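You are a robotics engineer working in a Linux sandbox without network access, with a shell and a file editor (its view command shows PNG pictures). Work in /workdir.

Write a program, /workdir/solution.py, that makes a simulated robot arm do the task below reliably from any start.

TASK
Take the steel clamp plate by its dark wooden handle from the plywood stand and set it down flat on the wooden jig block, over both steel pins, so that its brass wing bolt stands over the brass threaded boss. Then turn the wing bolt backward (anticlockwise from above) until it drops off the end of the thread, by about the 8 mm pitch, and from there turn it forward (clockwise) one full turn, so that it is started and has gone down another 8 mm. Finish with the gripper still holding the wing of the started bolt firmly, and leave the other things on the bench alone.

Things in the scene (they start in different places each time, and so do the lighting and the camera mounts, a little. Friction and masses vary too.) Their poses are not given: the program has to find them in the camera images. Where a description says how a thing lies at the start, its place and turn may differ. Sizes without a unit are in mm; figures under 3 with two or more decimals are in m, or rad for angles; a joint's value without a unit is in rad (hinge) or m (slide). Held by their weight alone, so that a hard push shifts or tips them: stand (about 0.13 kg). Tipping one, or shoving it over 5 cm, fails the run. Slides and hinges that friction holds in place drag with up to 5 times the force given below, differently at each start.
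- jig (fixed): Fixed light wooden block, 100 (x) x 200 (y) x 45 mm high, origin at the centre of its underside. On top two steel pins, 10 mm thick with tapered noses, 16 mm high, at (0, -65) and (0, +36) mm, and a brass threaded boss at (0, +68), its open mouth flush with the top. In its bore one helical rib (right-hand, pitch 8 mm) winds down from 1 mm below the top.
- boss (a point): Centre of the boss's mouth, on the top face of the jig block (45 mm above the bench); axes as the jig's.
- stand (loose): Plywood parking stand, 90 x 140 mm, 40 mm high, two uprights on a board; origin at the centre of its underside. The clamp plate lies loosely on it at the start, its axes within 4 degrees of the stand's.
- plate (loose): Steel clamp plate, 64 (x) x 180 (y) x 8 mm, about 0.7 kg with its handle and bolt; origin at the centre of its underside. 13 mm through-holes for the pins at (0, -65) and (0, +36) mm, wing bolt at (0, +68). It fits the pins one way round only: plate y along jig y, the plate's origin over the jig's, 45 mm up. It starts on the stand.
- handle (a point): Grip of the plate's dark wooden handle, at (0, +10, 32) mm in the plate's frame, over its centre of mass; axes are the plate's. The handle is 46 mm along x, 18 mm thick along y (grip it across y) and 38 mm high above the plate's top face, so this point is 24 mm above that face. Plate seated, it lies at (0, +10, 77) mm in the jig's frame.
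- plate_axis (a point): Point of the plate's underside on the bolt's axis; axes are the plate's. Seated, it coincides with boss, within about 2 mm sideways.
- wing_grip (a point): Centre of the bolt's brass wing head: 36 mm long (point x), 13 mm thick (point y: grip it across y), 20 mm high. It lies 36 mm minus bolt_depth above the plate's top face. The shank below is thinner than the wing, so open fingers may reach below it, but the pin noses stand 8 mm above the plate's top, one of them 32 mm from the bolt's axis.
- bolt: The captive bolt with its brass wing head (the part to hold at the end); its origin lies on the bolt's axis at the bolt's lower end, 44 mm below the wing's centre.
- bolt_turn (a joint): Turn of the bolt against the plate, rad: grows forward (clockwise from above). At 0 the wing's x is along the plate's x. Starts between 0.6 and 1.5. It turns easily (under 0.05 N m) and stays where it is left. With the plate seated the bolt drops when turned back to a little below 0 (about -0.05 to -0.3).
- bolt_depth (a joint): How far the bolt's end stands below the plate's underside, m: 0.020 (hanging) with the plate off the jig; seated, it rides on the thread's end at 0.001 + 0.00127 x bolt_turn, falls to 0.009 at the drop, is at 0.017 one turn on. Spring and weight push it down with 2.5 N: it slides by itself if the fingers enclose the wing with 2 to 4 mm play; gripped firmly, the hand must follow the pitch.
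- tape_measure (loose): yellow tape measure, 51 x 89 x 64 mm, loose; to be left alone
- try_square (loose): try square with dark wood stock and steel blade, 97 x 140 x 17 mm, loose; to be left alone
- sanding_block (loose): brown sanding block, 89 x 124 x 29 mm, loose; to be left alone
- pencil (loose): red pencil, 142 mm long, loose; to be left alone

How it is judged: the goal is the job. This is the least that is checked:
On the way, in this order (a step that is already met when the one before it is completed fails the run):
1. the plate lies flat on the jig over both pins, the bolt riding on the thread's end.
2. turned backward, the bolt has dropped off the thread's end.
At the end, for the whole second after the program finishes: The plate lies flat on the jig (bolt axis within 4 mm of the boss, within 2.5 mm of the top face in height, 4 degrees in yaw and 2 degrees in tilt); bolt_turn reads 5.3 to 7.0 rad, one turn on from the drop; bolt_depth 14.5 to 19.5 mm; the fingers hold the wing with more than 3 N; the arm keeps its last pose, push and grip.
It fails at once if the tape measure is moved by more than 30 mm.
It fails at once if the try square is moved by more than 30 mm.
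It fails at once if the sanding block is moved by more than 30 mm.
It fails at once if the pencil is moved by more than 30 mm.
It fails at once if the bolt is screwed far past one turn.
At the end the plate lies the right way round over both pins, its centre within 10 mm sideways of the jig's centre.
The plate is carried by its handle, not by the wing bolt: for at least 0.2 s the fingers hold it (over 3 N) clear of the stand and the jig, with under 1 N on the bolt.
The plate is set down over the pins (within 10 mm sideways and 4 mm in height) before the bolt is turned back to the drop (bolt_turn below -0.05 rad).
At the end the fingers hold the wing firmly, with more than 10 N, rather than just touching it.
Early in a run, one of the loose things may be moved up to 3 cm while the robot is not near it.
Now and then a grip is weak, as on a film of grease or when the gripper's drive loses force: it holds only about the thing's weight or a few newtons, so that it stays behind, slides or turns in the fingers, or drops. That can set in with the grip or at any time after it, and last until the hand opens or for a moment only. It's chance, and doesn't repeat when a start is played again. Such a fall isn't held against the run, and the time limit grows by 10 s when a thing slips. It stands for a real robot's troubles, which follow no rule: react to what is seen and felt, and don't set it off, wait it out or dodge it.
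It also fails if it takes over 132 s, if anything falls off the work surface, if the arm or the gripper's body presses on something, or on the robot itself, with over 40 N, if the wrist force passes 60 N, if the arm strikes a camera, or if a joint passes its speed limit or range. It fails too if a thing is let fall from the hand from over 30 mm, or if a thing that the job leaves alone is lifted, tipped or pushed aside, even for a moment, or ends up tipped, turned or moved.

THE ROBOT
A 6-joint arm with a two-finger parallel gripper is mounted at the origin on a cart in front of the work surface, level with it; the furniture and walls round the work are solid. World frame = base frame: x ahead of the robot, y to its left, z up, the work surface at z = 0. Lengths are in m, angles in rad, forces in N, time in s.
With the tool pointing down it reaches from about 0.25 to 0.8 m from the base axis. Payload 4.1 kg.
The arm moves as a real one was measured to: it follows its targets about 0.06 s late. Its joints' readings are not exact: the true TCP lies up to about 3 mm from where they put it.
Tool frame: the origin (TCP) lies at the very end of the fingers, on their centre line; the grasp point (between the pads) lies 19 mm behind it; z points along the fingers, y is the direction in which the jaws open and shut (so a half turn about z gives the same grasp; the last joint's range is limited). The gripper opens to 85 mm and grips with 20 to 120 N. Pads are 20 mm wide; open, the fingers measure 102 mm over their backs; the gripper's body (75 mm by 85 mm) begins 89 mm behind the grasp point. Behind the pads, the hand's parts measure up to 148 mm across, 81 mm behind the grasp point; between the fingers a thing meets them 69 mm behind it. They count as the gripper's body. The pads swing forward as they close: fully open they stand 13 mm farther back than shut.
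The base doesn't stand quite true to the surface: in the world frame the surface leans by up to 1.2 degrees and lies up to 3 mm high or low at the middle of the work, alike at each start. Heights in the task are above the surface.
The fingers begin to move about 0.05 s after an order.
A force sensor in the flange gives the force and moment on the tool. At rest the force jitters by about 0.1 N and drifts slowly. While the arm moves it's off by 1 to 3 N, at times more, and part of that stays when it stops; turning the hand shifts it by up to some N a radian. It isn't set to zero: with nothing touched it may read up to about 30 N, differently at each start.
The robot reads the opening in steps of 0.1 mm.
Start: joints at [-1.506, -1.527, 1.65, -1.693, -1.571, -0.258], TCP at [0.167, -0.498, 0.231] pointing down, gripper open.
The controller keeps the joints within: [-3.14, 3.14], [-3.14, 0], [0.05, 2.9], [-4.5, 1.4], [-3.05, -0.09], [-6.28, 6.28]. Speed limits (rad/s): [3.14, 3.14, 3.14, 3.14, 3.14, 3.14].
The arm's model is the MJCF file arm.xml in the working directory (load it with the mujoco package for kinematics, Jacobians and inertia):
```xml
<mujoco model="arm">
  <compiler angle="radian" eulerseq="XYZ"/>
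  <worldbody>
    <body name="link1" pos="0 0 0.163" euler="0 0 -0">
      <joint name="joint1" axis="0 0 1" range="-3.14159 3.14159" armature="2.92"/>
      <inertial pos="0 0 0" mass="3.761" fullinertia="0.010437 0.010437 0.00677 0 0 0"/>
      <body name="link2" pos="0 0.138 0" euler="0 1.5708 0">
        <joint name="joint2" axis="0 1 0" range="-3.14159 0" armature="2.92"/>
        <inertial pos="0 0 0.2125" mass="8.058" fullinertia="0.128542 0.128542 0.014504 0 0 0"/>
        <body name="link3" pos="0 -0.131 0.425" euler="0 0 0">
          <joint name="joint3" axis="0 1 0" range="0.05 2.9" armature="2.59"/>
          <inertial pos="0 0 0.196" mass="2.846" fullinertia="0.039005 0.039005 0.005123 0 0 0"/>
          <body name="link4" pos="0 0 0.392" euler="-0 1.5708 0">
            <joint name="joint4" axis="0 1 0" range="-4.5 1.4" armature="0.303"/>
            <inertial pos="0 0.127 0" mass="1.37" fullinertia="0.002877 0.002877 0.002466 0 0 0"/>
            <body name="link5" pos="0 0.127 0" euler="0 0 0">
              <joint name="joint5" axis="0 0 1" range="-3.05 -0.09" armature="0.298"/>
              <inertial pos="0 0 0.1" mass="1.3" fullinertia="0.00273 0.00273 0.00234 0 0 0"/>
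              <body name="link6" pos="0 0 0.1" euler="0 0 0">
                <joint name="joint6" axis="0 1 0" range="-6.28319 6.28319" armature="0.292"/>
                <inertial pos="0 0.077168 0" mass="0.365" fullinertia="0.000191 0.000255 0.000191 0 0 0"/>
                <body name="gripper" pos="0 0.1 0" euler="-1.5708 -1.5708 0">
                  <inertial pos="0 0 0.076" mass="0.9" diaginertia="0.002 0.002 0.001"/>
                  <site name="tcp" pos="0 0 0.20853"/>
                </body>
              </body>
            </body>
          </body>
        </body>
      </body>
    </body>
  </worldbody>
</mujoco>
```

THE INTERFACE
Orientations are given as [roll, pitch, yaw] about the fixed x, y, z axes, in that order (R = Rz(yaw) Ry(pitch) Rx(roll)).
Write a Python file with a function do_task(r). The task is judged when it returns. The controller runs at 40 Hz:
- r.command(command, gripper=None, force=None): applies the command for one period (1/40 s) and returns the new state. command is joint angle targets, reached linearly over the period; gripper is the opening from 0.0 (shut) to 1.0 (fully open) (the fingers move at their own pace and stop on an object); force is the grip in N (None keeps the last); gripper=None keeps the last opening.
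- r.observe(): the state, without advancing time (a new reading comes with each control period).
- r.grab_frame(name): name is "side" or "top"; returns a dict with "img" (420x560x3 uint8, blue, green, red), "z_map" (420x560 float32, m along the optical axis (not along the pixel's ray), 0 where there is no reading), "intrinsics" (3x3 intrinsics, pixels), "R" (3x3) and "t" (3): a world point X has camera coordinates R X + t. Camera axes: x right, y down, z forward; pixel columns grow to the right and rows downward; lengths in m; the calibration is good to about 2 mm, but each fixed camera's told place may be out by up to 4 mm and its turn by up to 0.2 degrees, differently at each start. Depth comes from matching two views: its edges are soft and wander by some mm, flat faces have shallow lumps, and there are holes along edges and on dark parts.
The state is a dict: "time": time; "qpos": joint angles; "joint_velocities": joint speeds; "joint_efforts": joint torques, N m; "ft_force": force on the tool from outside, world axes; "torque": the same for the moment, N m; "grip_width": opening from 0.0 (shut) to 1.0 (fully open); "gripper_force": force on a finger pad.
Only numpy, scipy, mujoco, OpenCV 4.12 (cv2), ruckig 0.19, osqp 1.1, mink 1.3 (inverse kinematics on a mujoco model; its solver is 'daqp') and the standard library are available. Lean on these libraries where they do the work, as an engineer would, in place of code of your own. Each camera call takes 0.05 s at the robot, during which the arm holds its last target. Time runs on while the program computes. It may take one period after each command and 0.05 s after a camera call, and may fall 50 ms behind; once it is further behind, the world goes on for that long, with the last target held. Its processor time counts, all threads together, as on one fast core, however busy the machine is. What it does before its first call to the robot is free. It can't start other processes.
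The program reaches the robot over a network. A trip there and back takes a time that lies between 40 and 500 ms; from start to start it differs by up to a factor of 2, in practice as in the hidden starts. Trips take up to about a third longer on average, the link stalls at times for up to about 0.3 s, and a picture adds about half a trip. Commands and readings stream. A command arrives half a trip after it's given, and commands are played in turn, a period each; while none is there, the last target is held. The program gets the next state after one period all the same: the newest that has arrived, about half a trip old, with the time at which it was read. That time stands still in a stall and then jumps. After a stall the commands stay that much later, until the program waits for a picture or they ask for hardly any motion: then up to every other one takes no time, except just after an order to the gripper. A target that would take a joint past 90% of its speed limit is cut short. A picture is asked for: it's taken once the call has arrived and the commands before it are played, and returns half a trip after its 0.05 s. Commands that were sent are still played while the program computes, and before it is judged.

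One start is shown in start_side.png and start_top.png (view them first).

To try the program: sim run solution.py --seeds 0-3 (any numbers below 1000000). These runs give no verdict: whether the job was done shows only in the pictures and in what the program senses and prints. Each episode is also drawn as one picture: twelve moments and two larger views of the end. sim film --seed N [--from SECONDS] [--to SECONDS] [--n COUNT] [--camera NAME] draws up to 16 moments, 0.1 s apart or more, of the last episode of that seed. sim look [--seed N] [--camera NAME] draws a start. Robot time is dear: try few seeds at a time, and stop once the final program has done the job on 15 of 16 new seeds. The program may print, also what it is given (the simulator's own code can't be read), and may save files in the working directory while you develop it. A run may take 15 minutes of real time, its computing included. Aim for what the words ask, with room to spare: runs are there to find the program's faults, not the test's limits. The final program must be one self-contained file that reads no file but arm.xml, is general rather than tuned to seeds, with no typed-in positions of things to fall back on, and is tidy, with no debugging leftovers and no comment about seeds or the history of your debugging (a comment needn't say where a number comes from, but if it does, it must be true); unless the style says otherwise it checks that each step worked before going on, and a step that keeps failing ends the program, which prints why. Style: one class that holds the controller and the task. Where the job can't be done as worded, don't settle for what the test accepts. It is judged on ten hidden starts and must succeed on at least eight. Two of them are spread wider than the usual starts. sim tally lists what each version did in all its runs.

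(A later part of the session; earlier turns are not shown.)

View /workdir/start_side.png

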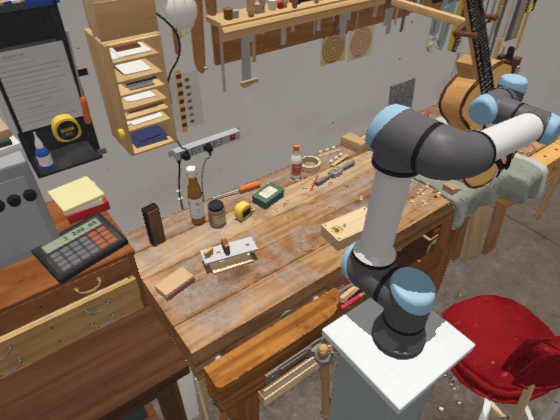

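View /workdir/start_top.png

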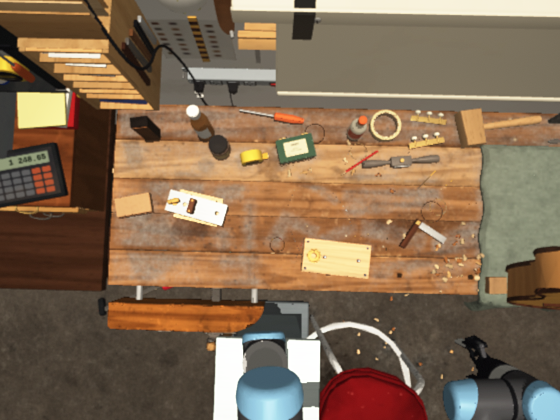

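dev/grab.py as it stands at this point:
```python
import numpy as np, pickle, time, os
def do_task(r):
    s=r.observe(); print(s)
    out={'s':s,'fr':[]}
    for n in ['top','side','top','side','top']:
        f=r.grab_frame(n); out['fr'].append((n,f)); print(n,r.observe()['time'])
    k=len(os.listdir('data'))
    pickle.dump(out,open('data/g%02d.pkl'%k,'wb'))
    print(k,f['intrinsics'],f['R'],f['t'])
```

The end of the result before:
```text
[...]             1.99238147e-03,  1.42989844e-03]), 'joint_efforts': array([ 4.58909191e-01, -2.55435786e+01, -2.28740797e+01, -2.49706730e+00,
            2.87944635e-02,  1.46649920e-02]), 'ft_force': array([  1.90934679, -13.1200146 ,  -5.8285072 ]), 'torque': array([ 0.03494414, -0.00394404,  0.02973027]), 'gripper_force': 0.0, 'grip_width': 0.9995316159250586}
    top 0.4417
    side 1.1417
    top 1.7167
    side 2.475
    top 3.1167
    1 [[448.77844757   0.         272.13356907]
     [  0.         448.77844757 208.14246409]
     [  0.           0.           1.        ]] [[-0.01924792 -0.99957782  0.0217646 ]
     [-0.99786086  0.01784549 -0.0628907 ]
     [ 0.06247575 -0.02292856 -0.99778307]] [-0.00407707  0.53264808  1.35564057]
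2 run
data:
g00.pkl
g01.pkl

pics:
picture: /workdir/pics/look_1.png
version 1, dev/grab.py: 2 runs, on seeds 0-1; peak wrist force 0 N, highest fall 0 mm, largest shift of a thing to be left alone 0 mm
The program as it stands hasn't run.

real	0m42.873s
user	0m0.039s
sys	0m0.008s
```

```bash
cd /workdir; ls -la . pics; cat > dev/view.py <<'E'
import pickle,numpy as np,cv2,sys
for k in sys.argv[1:]:
    d=pickle.load(open(f'data/g{k}.pkl','rb'))
    n,f=d['fr'][0]
    for n,f in d['fr'][:2]:
        print(n,f['intrinsics'],-f['R'].T@f['t'])
        K=f['intrinsics'];z=f['z_map'];v,u=np.mgrid[:420,:560]
        P=(np.stack([(u-K[0,2])/K[0,0]*z,(v-K[1,2])/K[1,1]*z,z],-1)-f['t'])@f['R']
        h=np.clip((P[...,2]+.02)/.14,0,1);c=cv2.applyColorMap((h*255).astype(np.uint8),cv2.COLORMAP_TURBO);c[z==0]=0
        sl=(slice(130,300),slice(100,480)) if n=='top' else (slice(160,330),slice(100,480))
        im=np.vstack([f['img'][sl],c[sl]])
        cv2.imwrite(f'pics/v{k}_{n}.png',cv2.resize(im,None,fx=4,fy=4,interpolation=cv2.INTER_NEAREST))
    a,b=d['fr'][0][1],d['fr'][2][1]
    print((a['img'].astype(float)-b['img']).std(), np.median(np.abs(a['z_map']-b['z_map'])))
E
python3 dev/view.py 00 01
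```

View /workdir/pics/v00_top.png

View /workdir/pics/v00_side.png

View /workdir/pics/look_1.png

```text
.:
total 704
drwxr-xr-x  5 agent agent   4096 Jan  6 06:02 .
drwxr-xr-x 23 root  root    4096 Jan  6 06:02 ..
-rw-r--r--  1 agent agent   1909 Jan  1  1970 arm.xml
drwxr-xr-x  2 agent agent   4096 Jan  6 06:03 data
drwxr-xr-x  2 agent agent   4096 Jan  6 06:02 dev
drwxr-xr-x  2 agent agent   4096 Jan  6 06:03 pics
-rw-r--r--  1 agent agent 385399 Jan  1  1970 start_side.png
-rw-r--r--  1 agent agent 303406 Jan  1  1970 start_top.png

pics:
total 392
drwxr-xr-x 2 agent agent   4096 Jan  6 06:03 .
drwxr-xr-x 5 agent agent   4096 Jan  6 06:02 ..
-rw-r--r-- 1 agent agent 390381 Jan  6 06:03 look_1.png
top [[448.77844757   0.         272.13356907]
 [  0.         448.77844757 208.14246409]
 [  0.           0.           1.        ]] [0.44450604 0.02899046 1.3889605 ]
side [[441.34205755   0.         277.87887071]
 [  0.         441.34205755 217.40764415]
 [  0.           0.           1.        ]] [-0.39877443  0.7507231   1.08373356]
0.7357881804998015 0.0031552315
top [[448.77844757   0.         272.13356907]
 [  0.         448.77844757 208.14246409]
 [  0.           0.           1.        ]] [0.44673554 0.01750217 1.38622256]
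side [[441.34205755   0.         277.87887071]
 [  0.         441.34205755 217.40764415]
 [  0.           0.           1.        ]] [-0.38108327  0.75626937  1.10648743]
0.7396967757424633 0.0031752586
```

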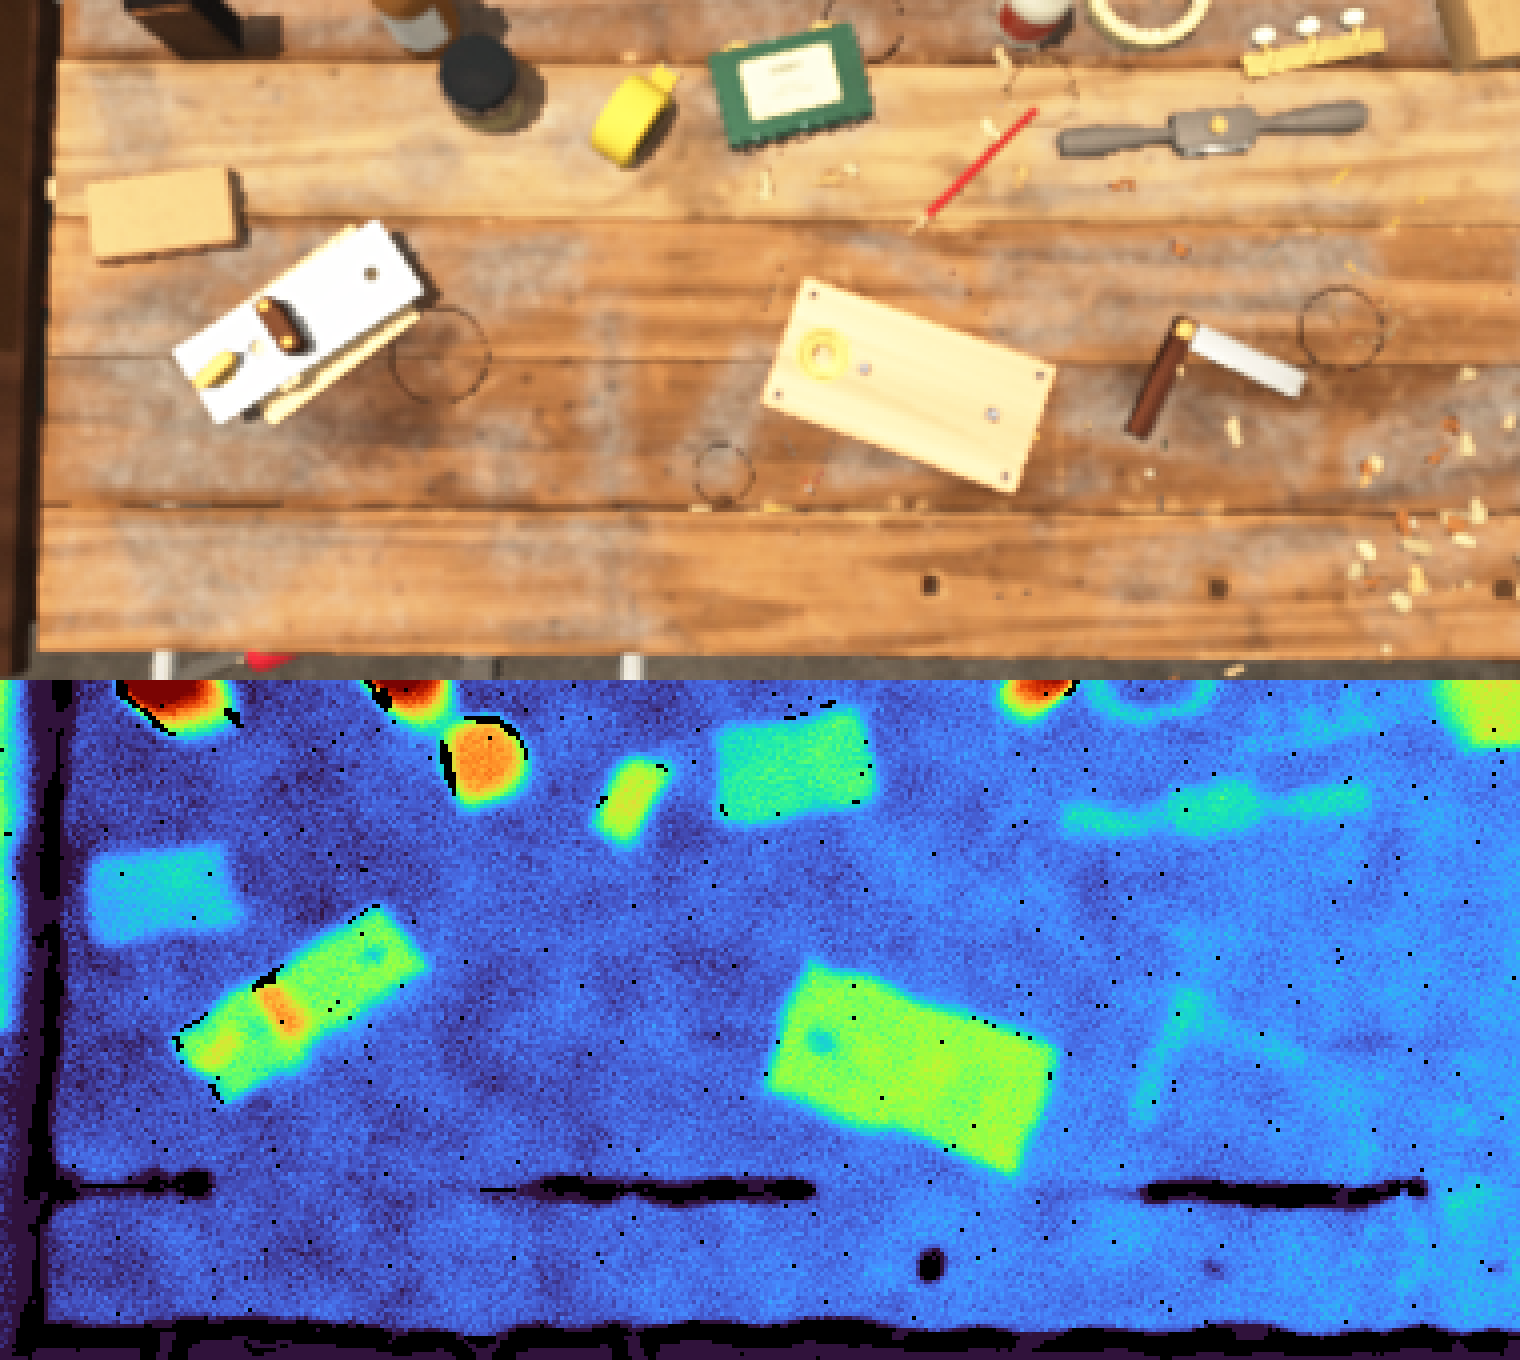

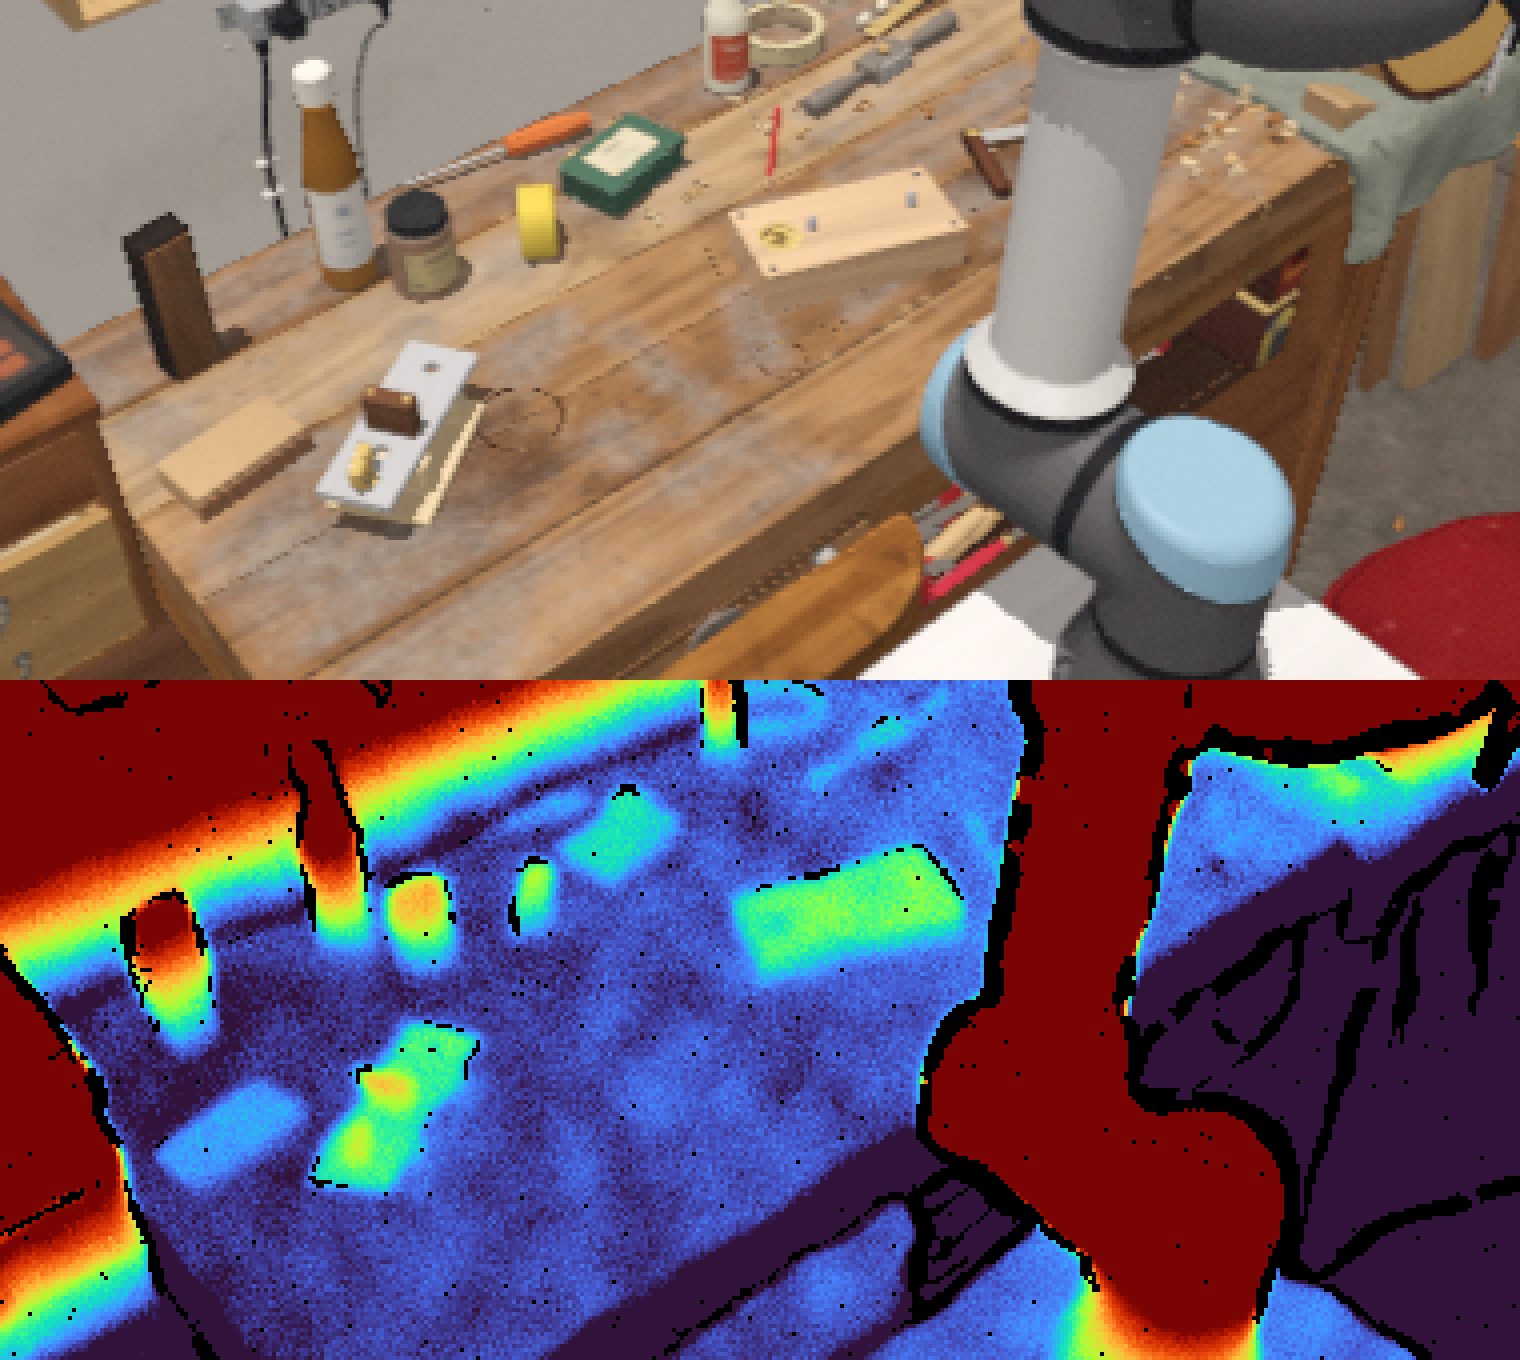

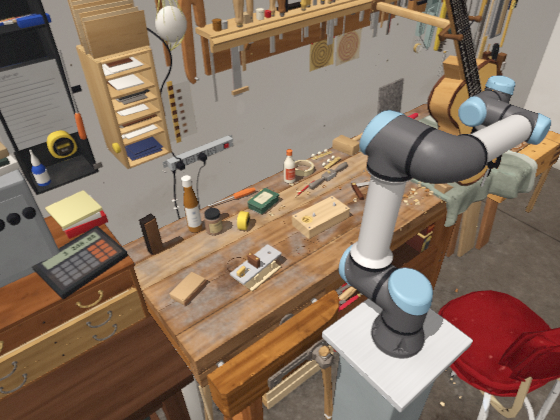

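```bash
cd /workdir; cat > dev/grab.py <<'E'
import numpy as np, pickle, time, os
def do_task(r):
    s=r.observe()
    out={'s':s,'fr':[]}
    for n in ['top','side']:
        f=r.grab_frame(n); out['fr'].append((n,f))
    k=len(os.listdir('data'))
    pickle.dump(out,open('data/g%02d.pkl'%k,'wb'))
    print(k,r.observe()['time'])
E
time sim run dev/grab.py --seeds 2-11 | grep -v peaks; cat > dev/mont.py <<'E'
import pickle,numpy as np,cv2,glob
for i,n in enumerate(['top','side']):
    ims=[]
    for p in sorted(glob.glob('data/g*.pkl')):
        f=pickle.load(open(p,'rb'))['fr'][i][1]
        ims.append(cv2.resize(f['img'][120:310,110:440] if i==0 else f['img'][150:340,110:440],None,fx=2,fy=2,interpolation=cv2.INTER_CUBIC))
    cv2.imwrite(f'pics/m_{n}.png',np.vstack([np.hstack(ims[j:j+3]) for j in range(0,12,3)]))
E
python3 dev/mont.py
```

View /workdir/pics/m_top.png

View /workdir/pics/m_side.png

```text
seed 2: ran (2.23 s)
  printed:
    3 0.7833
seed 3: ran (2.09 s)
  printed:
    2 0.6833
seed 4: ran (2.13 s)
  printed:
    4 0.65
seed 5: ran (2.77 s)
  printed:
    5 1.275
seed 6: ran (2.86 s, 0.07 s of it while the program computed)
  printed:
    6 1.3583
seed 7: ran (2.73 s, 0.11 s of it while the program computed)
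  printed:
    7 1.2333
seed 8: ran (2.82 s)
  printed:
    8 1.3333
seed 9: ran (2.43 s)
  printed:
    9 0.9667
seed 10: ran (2.4 s)
  printed:
    10 0.9083
seed 11: ran (2.61 s)
  printed:
    11 1.1333
10 run

real	1m31.786s
user	0m0.043s
sys	0m0.070s
```

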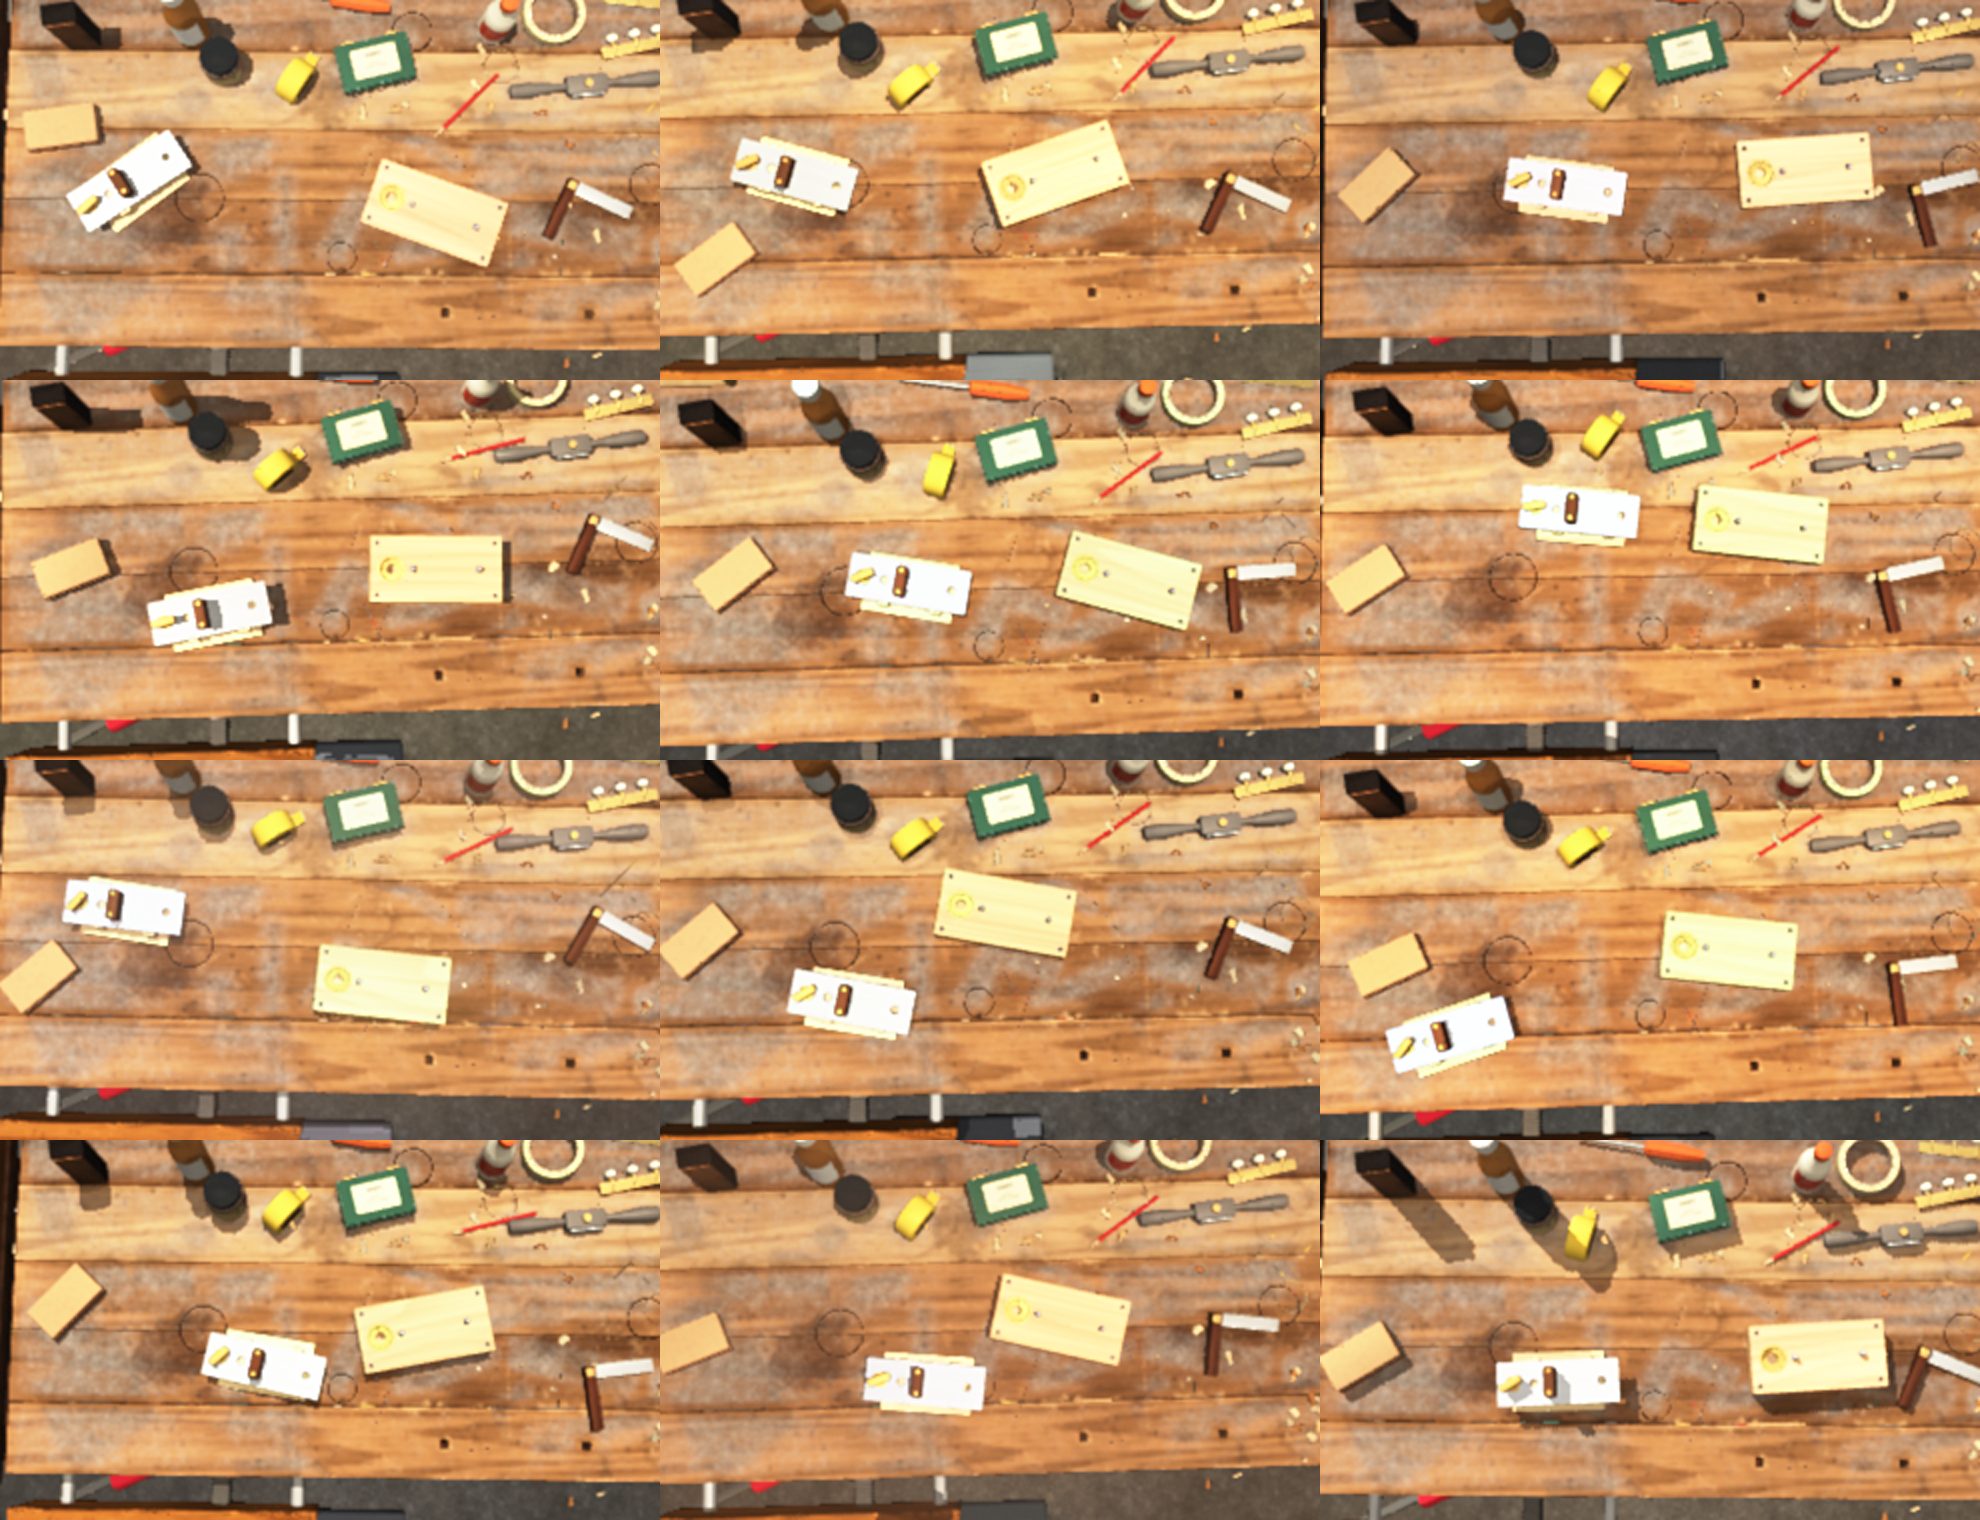

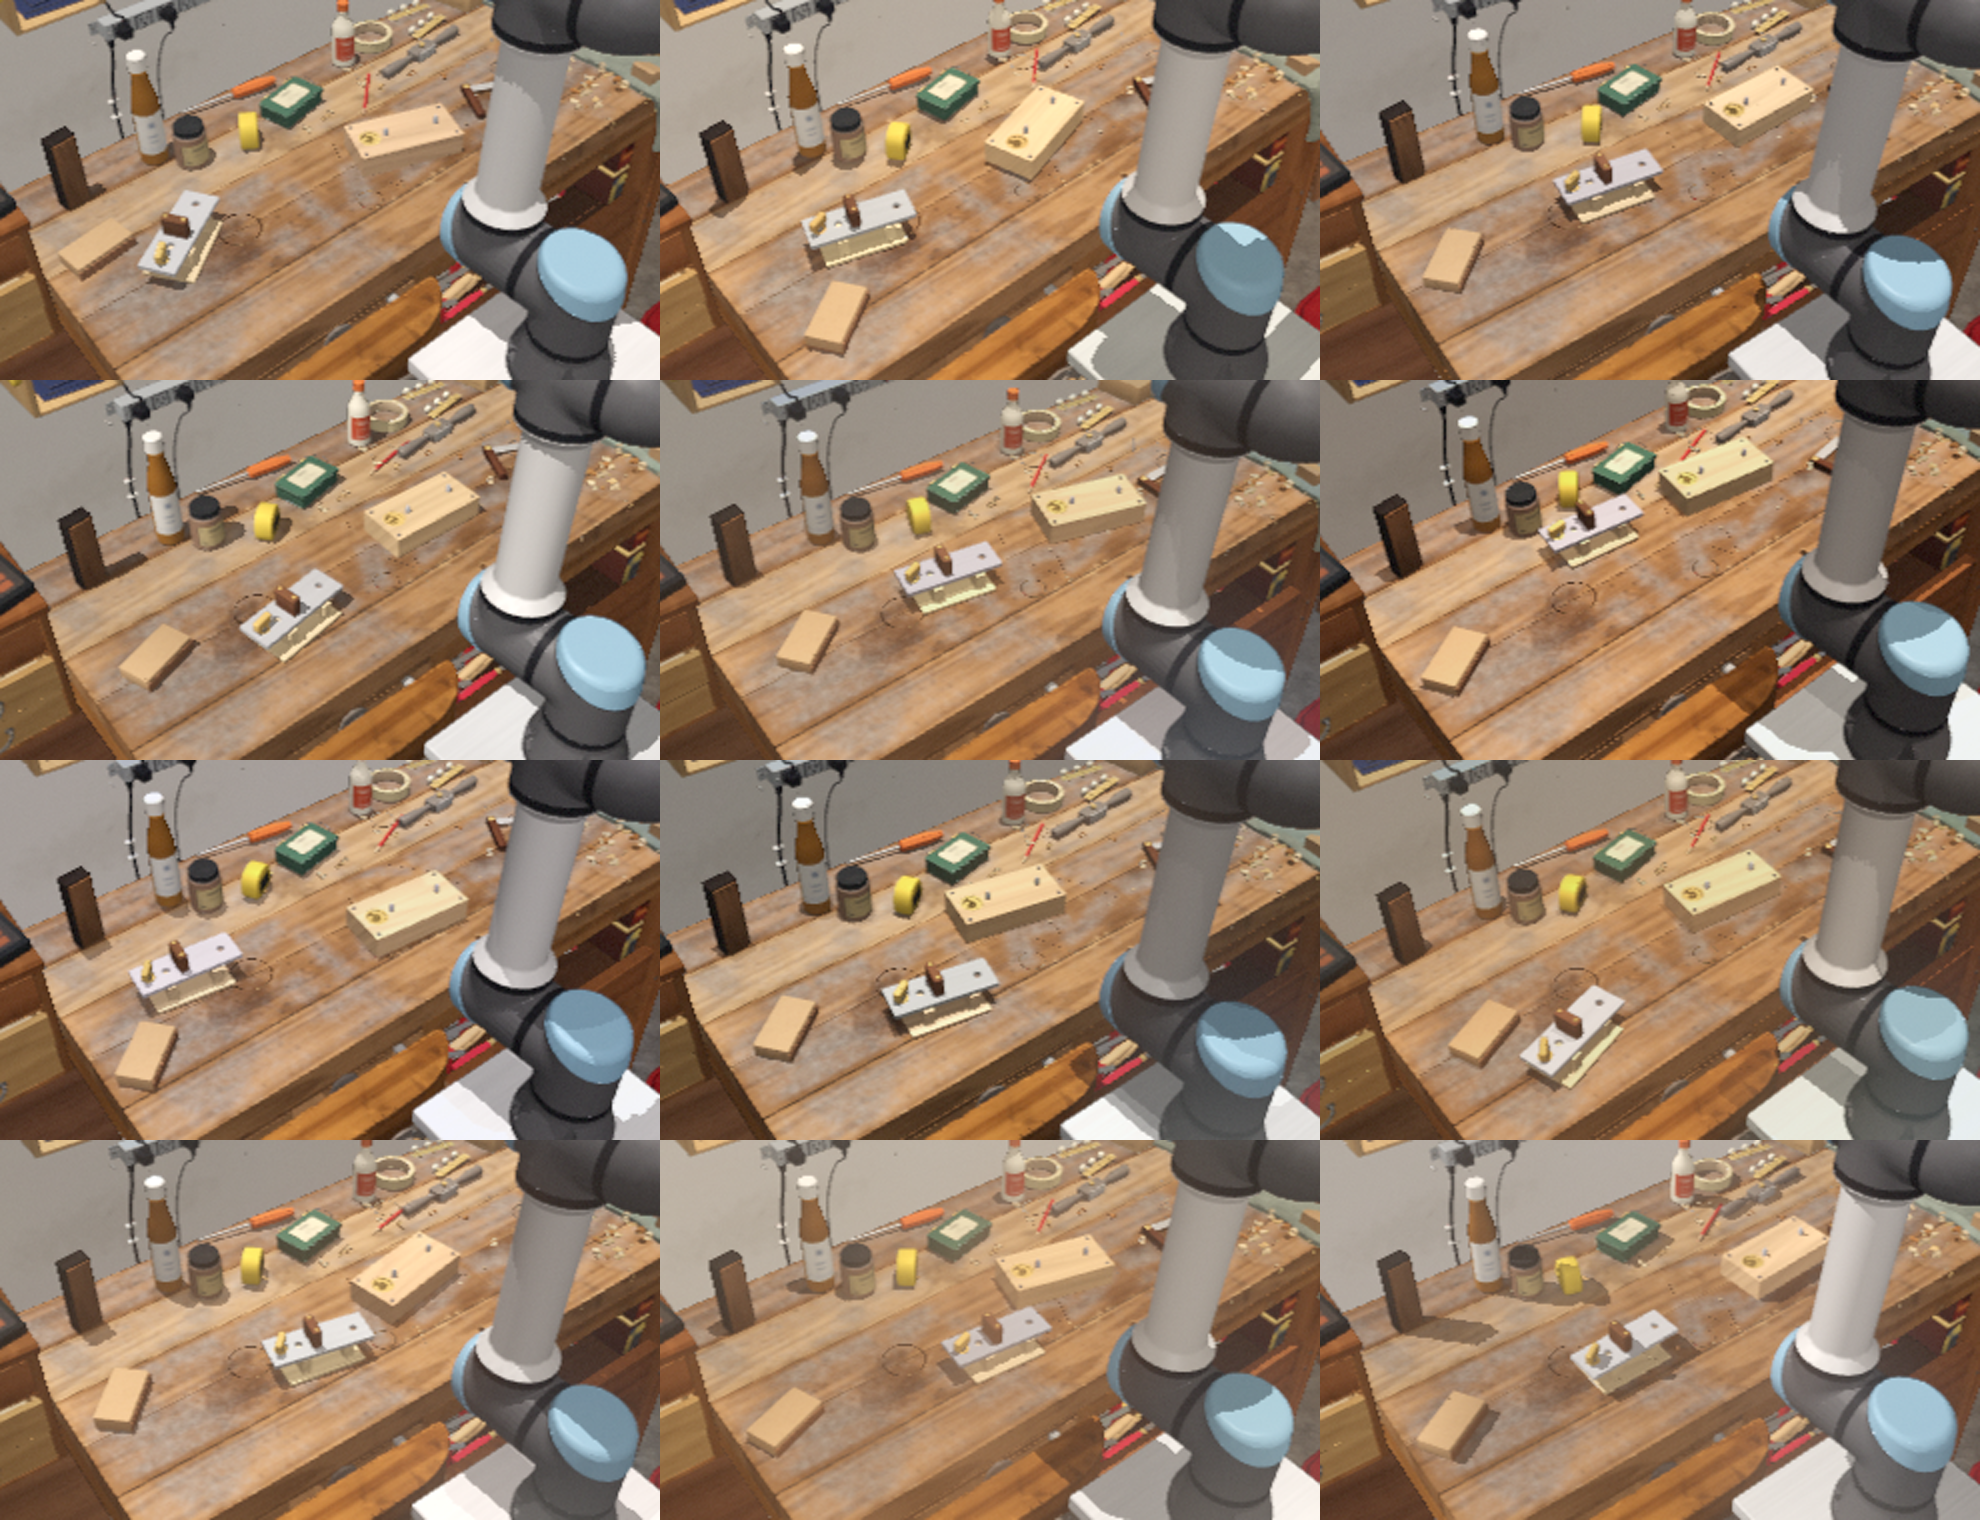

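```bash
cd /workdir; cat > dev/p1.py <<'E'
import pickle,numpy as np,cv2,glob
np.set_printoptions(precision=4,suppress=True,linewidth=200)
ims=[]
for p in sorted(glob.glob('data/g*.pkl')):
    d=pickle.load(open(p,'rb'));o=[]
    for n,f in d['fr'][:2]:
        K=f['intrinsics'];z=f['z_map'];v,u=np.mgrid[:420,:560]
        P=(np.stack([(u-K[0,2])/K[0,0]*z,(v-K[1,2])/K[1,1]*z,z],-1)-f['t'])@f['R']
        m=(z>0)&(P[...,0]>.28)&(P[...,0]<.72)&(abs(P[...,1])<.45)&(abs(P[...,2])<.025)
        Q=P[m];A=np.c_[Q[:,0]-.5,Q[:,1],np.ones(len(Q))];k=np.ones(len(Q),bool)
        for i in range(6):
            c=np.linalg.lstsq(A[k],Q[k,2],rcond=None)[0];r=Q[:,2]-A@c;k=abs(r)<.007
        o+=[np.degrees(c[0]),np.degrees(c[1]),c[2]*1e3,r[k].std()*1e3]
        im=f['img'].astype(np.float32)
        ch=(im[...,2]-im[...,0])/(im[...,2]+im[...,0]+10)
        if len(ims)<12:
            sl=(slice(140,310),slice(110,400)) if n=='top' else (slice(160,330),slice(110,400))
            ims.append(cv2.resize(np.clip(ch[sl]*600+60,0,255).astype(np.uint8),None,fx=2,fy=2,interpolation=cv2.INTER_NEAREST))
    print(np.array(o))
cv2.imwrite('pics/ch.png',np.vstack([np.hstack(ims[j:j+3]) for j in range(0,12,3)]))
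d=pickle.load(open('data/g03.pkl','rb'));f=d['fr'][0][1]
a=cv2.resize(f['img'][195:255,170:270],None,fx=9,fy=9,interpolation=cv2.INTER_NEAREST)
b=cv2.resize(f['img'][185:245,280:380],None,fx=9,fy=9,interpolation=cv2.INTER_NEAREST)
f=d['fr'][1][1]
c=cv2.resize(f['img'][225:285,205:305],None,fx=9,fy=9,interpolation=cv2.INTER_NEAREST)
e=cv2.resize(f['img'][185:245,270:370],None,fx=9,fy=9,interpolation=cv2.INTER_NEAREST)
cv2.imwrite('pics/z.png',np.vstack([np.hstack([a,b]),np.hstack([c,e])]))
print(d['fr'][0][1]['img'][190:202,330].T,d['fr'][0][1]['img'][215:228,235].T)
E
python3 dev/p1.py
```

View /workdir/pics/ch.png

View /workdir/pics/z.png

```text
[-0.2175 -0.8591 -2.5245  3.248  -0.3666 -0.7521 -7.5624  3.2504]
[-0.4015 -0.7417 -5.9996  3.1996 -0.0576 -0.9416 -2.8928  3.2635]
[-0.3993 -1.0054  1.0518  3.2715 -0.2349 -1.1775 -2.6646  3.2096]
[-0.1499 -0.8201 -0.1471  3.2491  0.0804 -0.5971 -7.6349  3.226 ]
[-0.4158 -0.8792 -2.67    3.2019 -0.4161 -0.7208 -7.5475  3.2188]
[-0.2208 -0.9636 -2.6117  3.2751 -0.157  -0.7547 -0.7496  3.194 ]
[-0.1213 -0.921   1.2291  3.2323  0.1926 -0.9368 -2.2274  3.3277]
[ 0.0663 -0.8383 -6.3216  3.194  -0.099  -0.9332 -2.1339  3.1735]
[-0.4745 -0.8093 -1.4345  3.2746 -0.3485 -1.0099  5.134   3.2797]
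[ -0.2728  -0.8713  -0.015    3.2514  -0.2161  -0.8915 -11.1529   3.2755]
[-0.4007 -0.7707 -3.6239  3.2272 -0.3844 -0.8193 -7.3446  3.263 ]
[-0.3985 -0.9662 -6.1907  3.1983 -0.2231 -0.8296 -7.7432  3.2658]
[[121 119 119 117 113 112 118 132 168 193 185 189]
 [176 171 167 160 152 148 158 185 236 250 246 248]
 [232 228 222 212 199 193 209 235 255 255 255 255]] [[ 64  65  68  75 131 199 232 247 247 247 247 246 245]
 [112 117 121 129 201 254 254 252 250 250 251 250 249]
 [176 186 193 196 237 255 255 253 252 252 252 252 251]]
```

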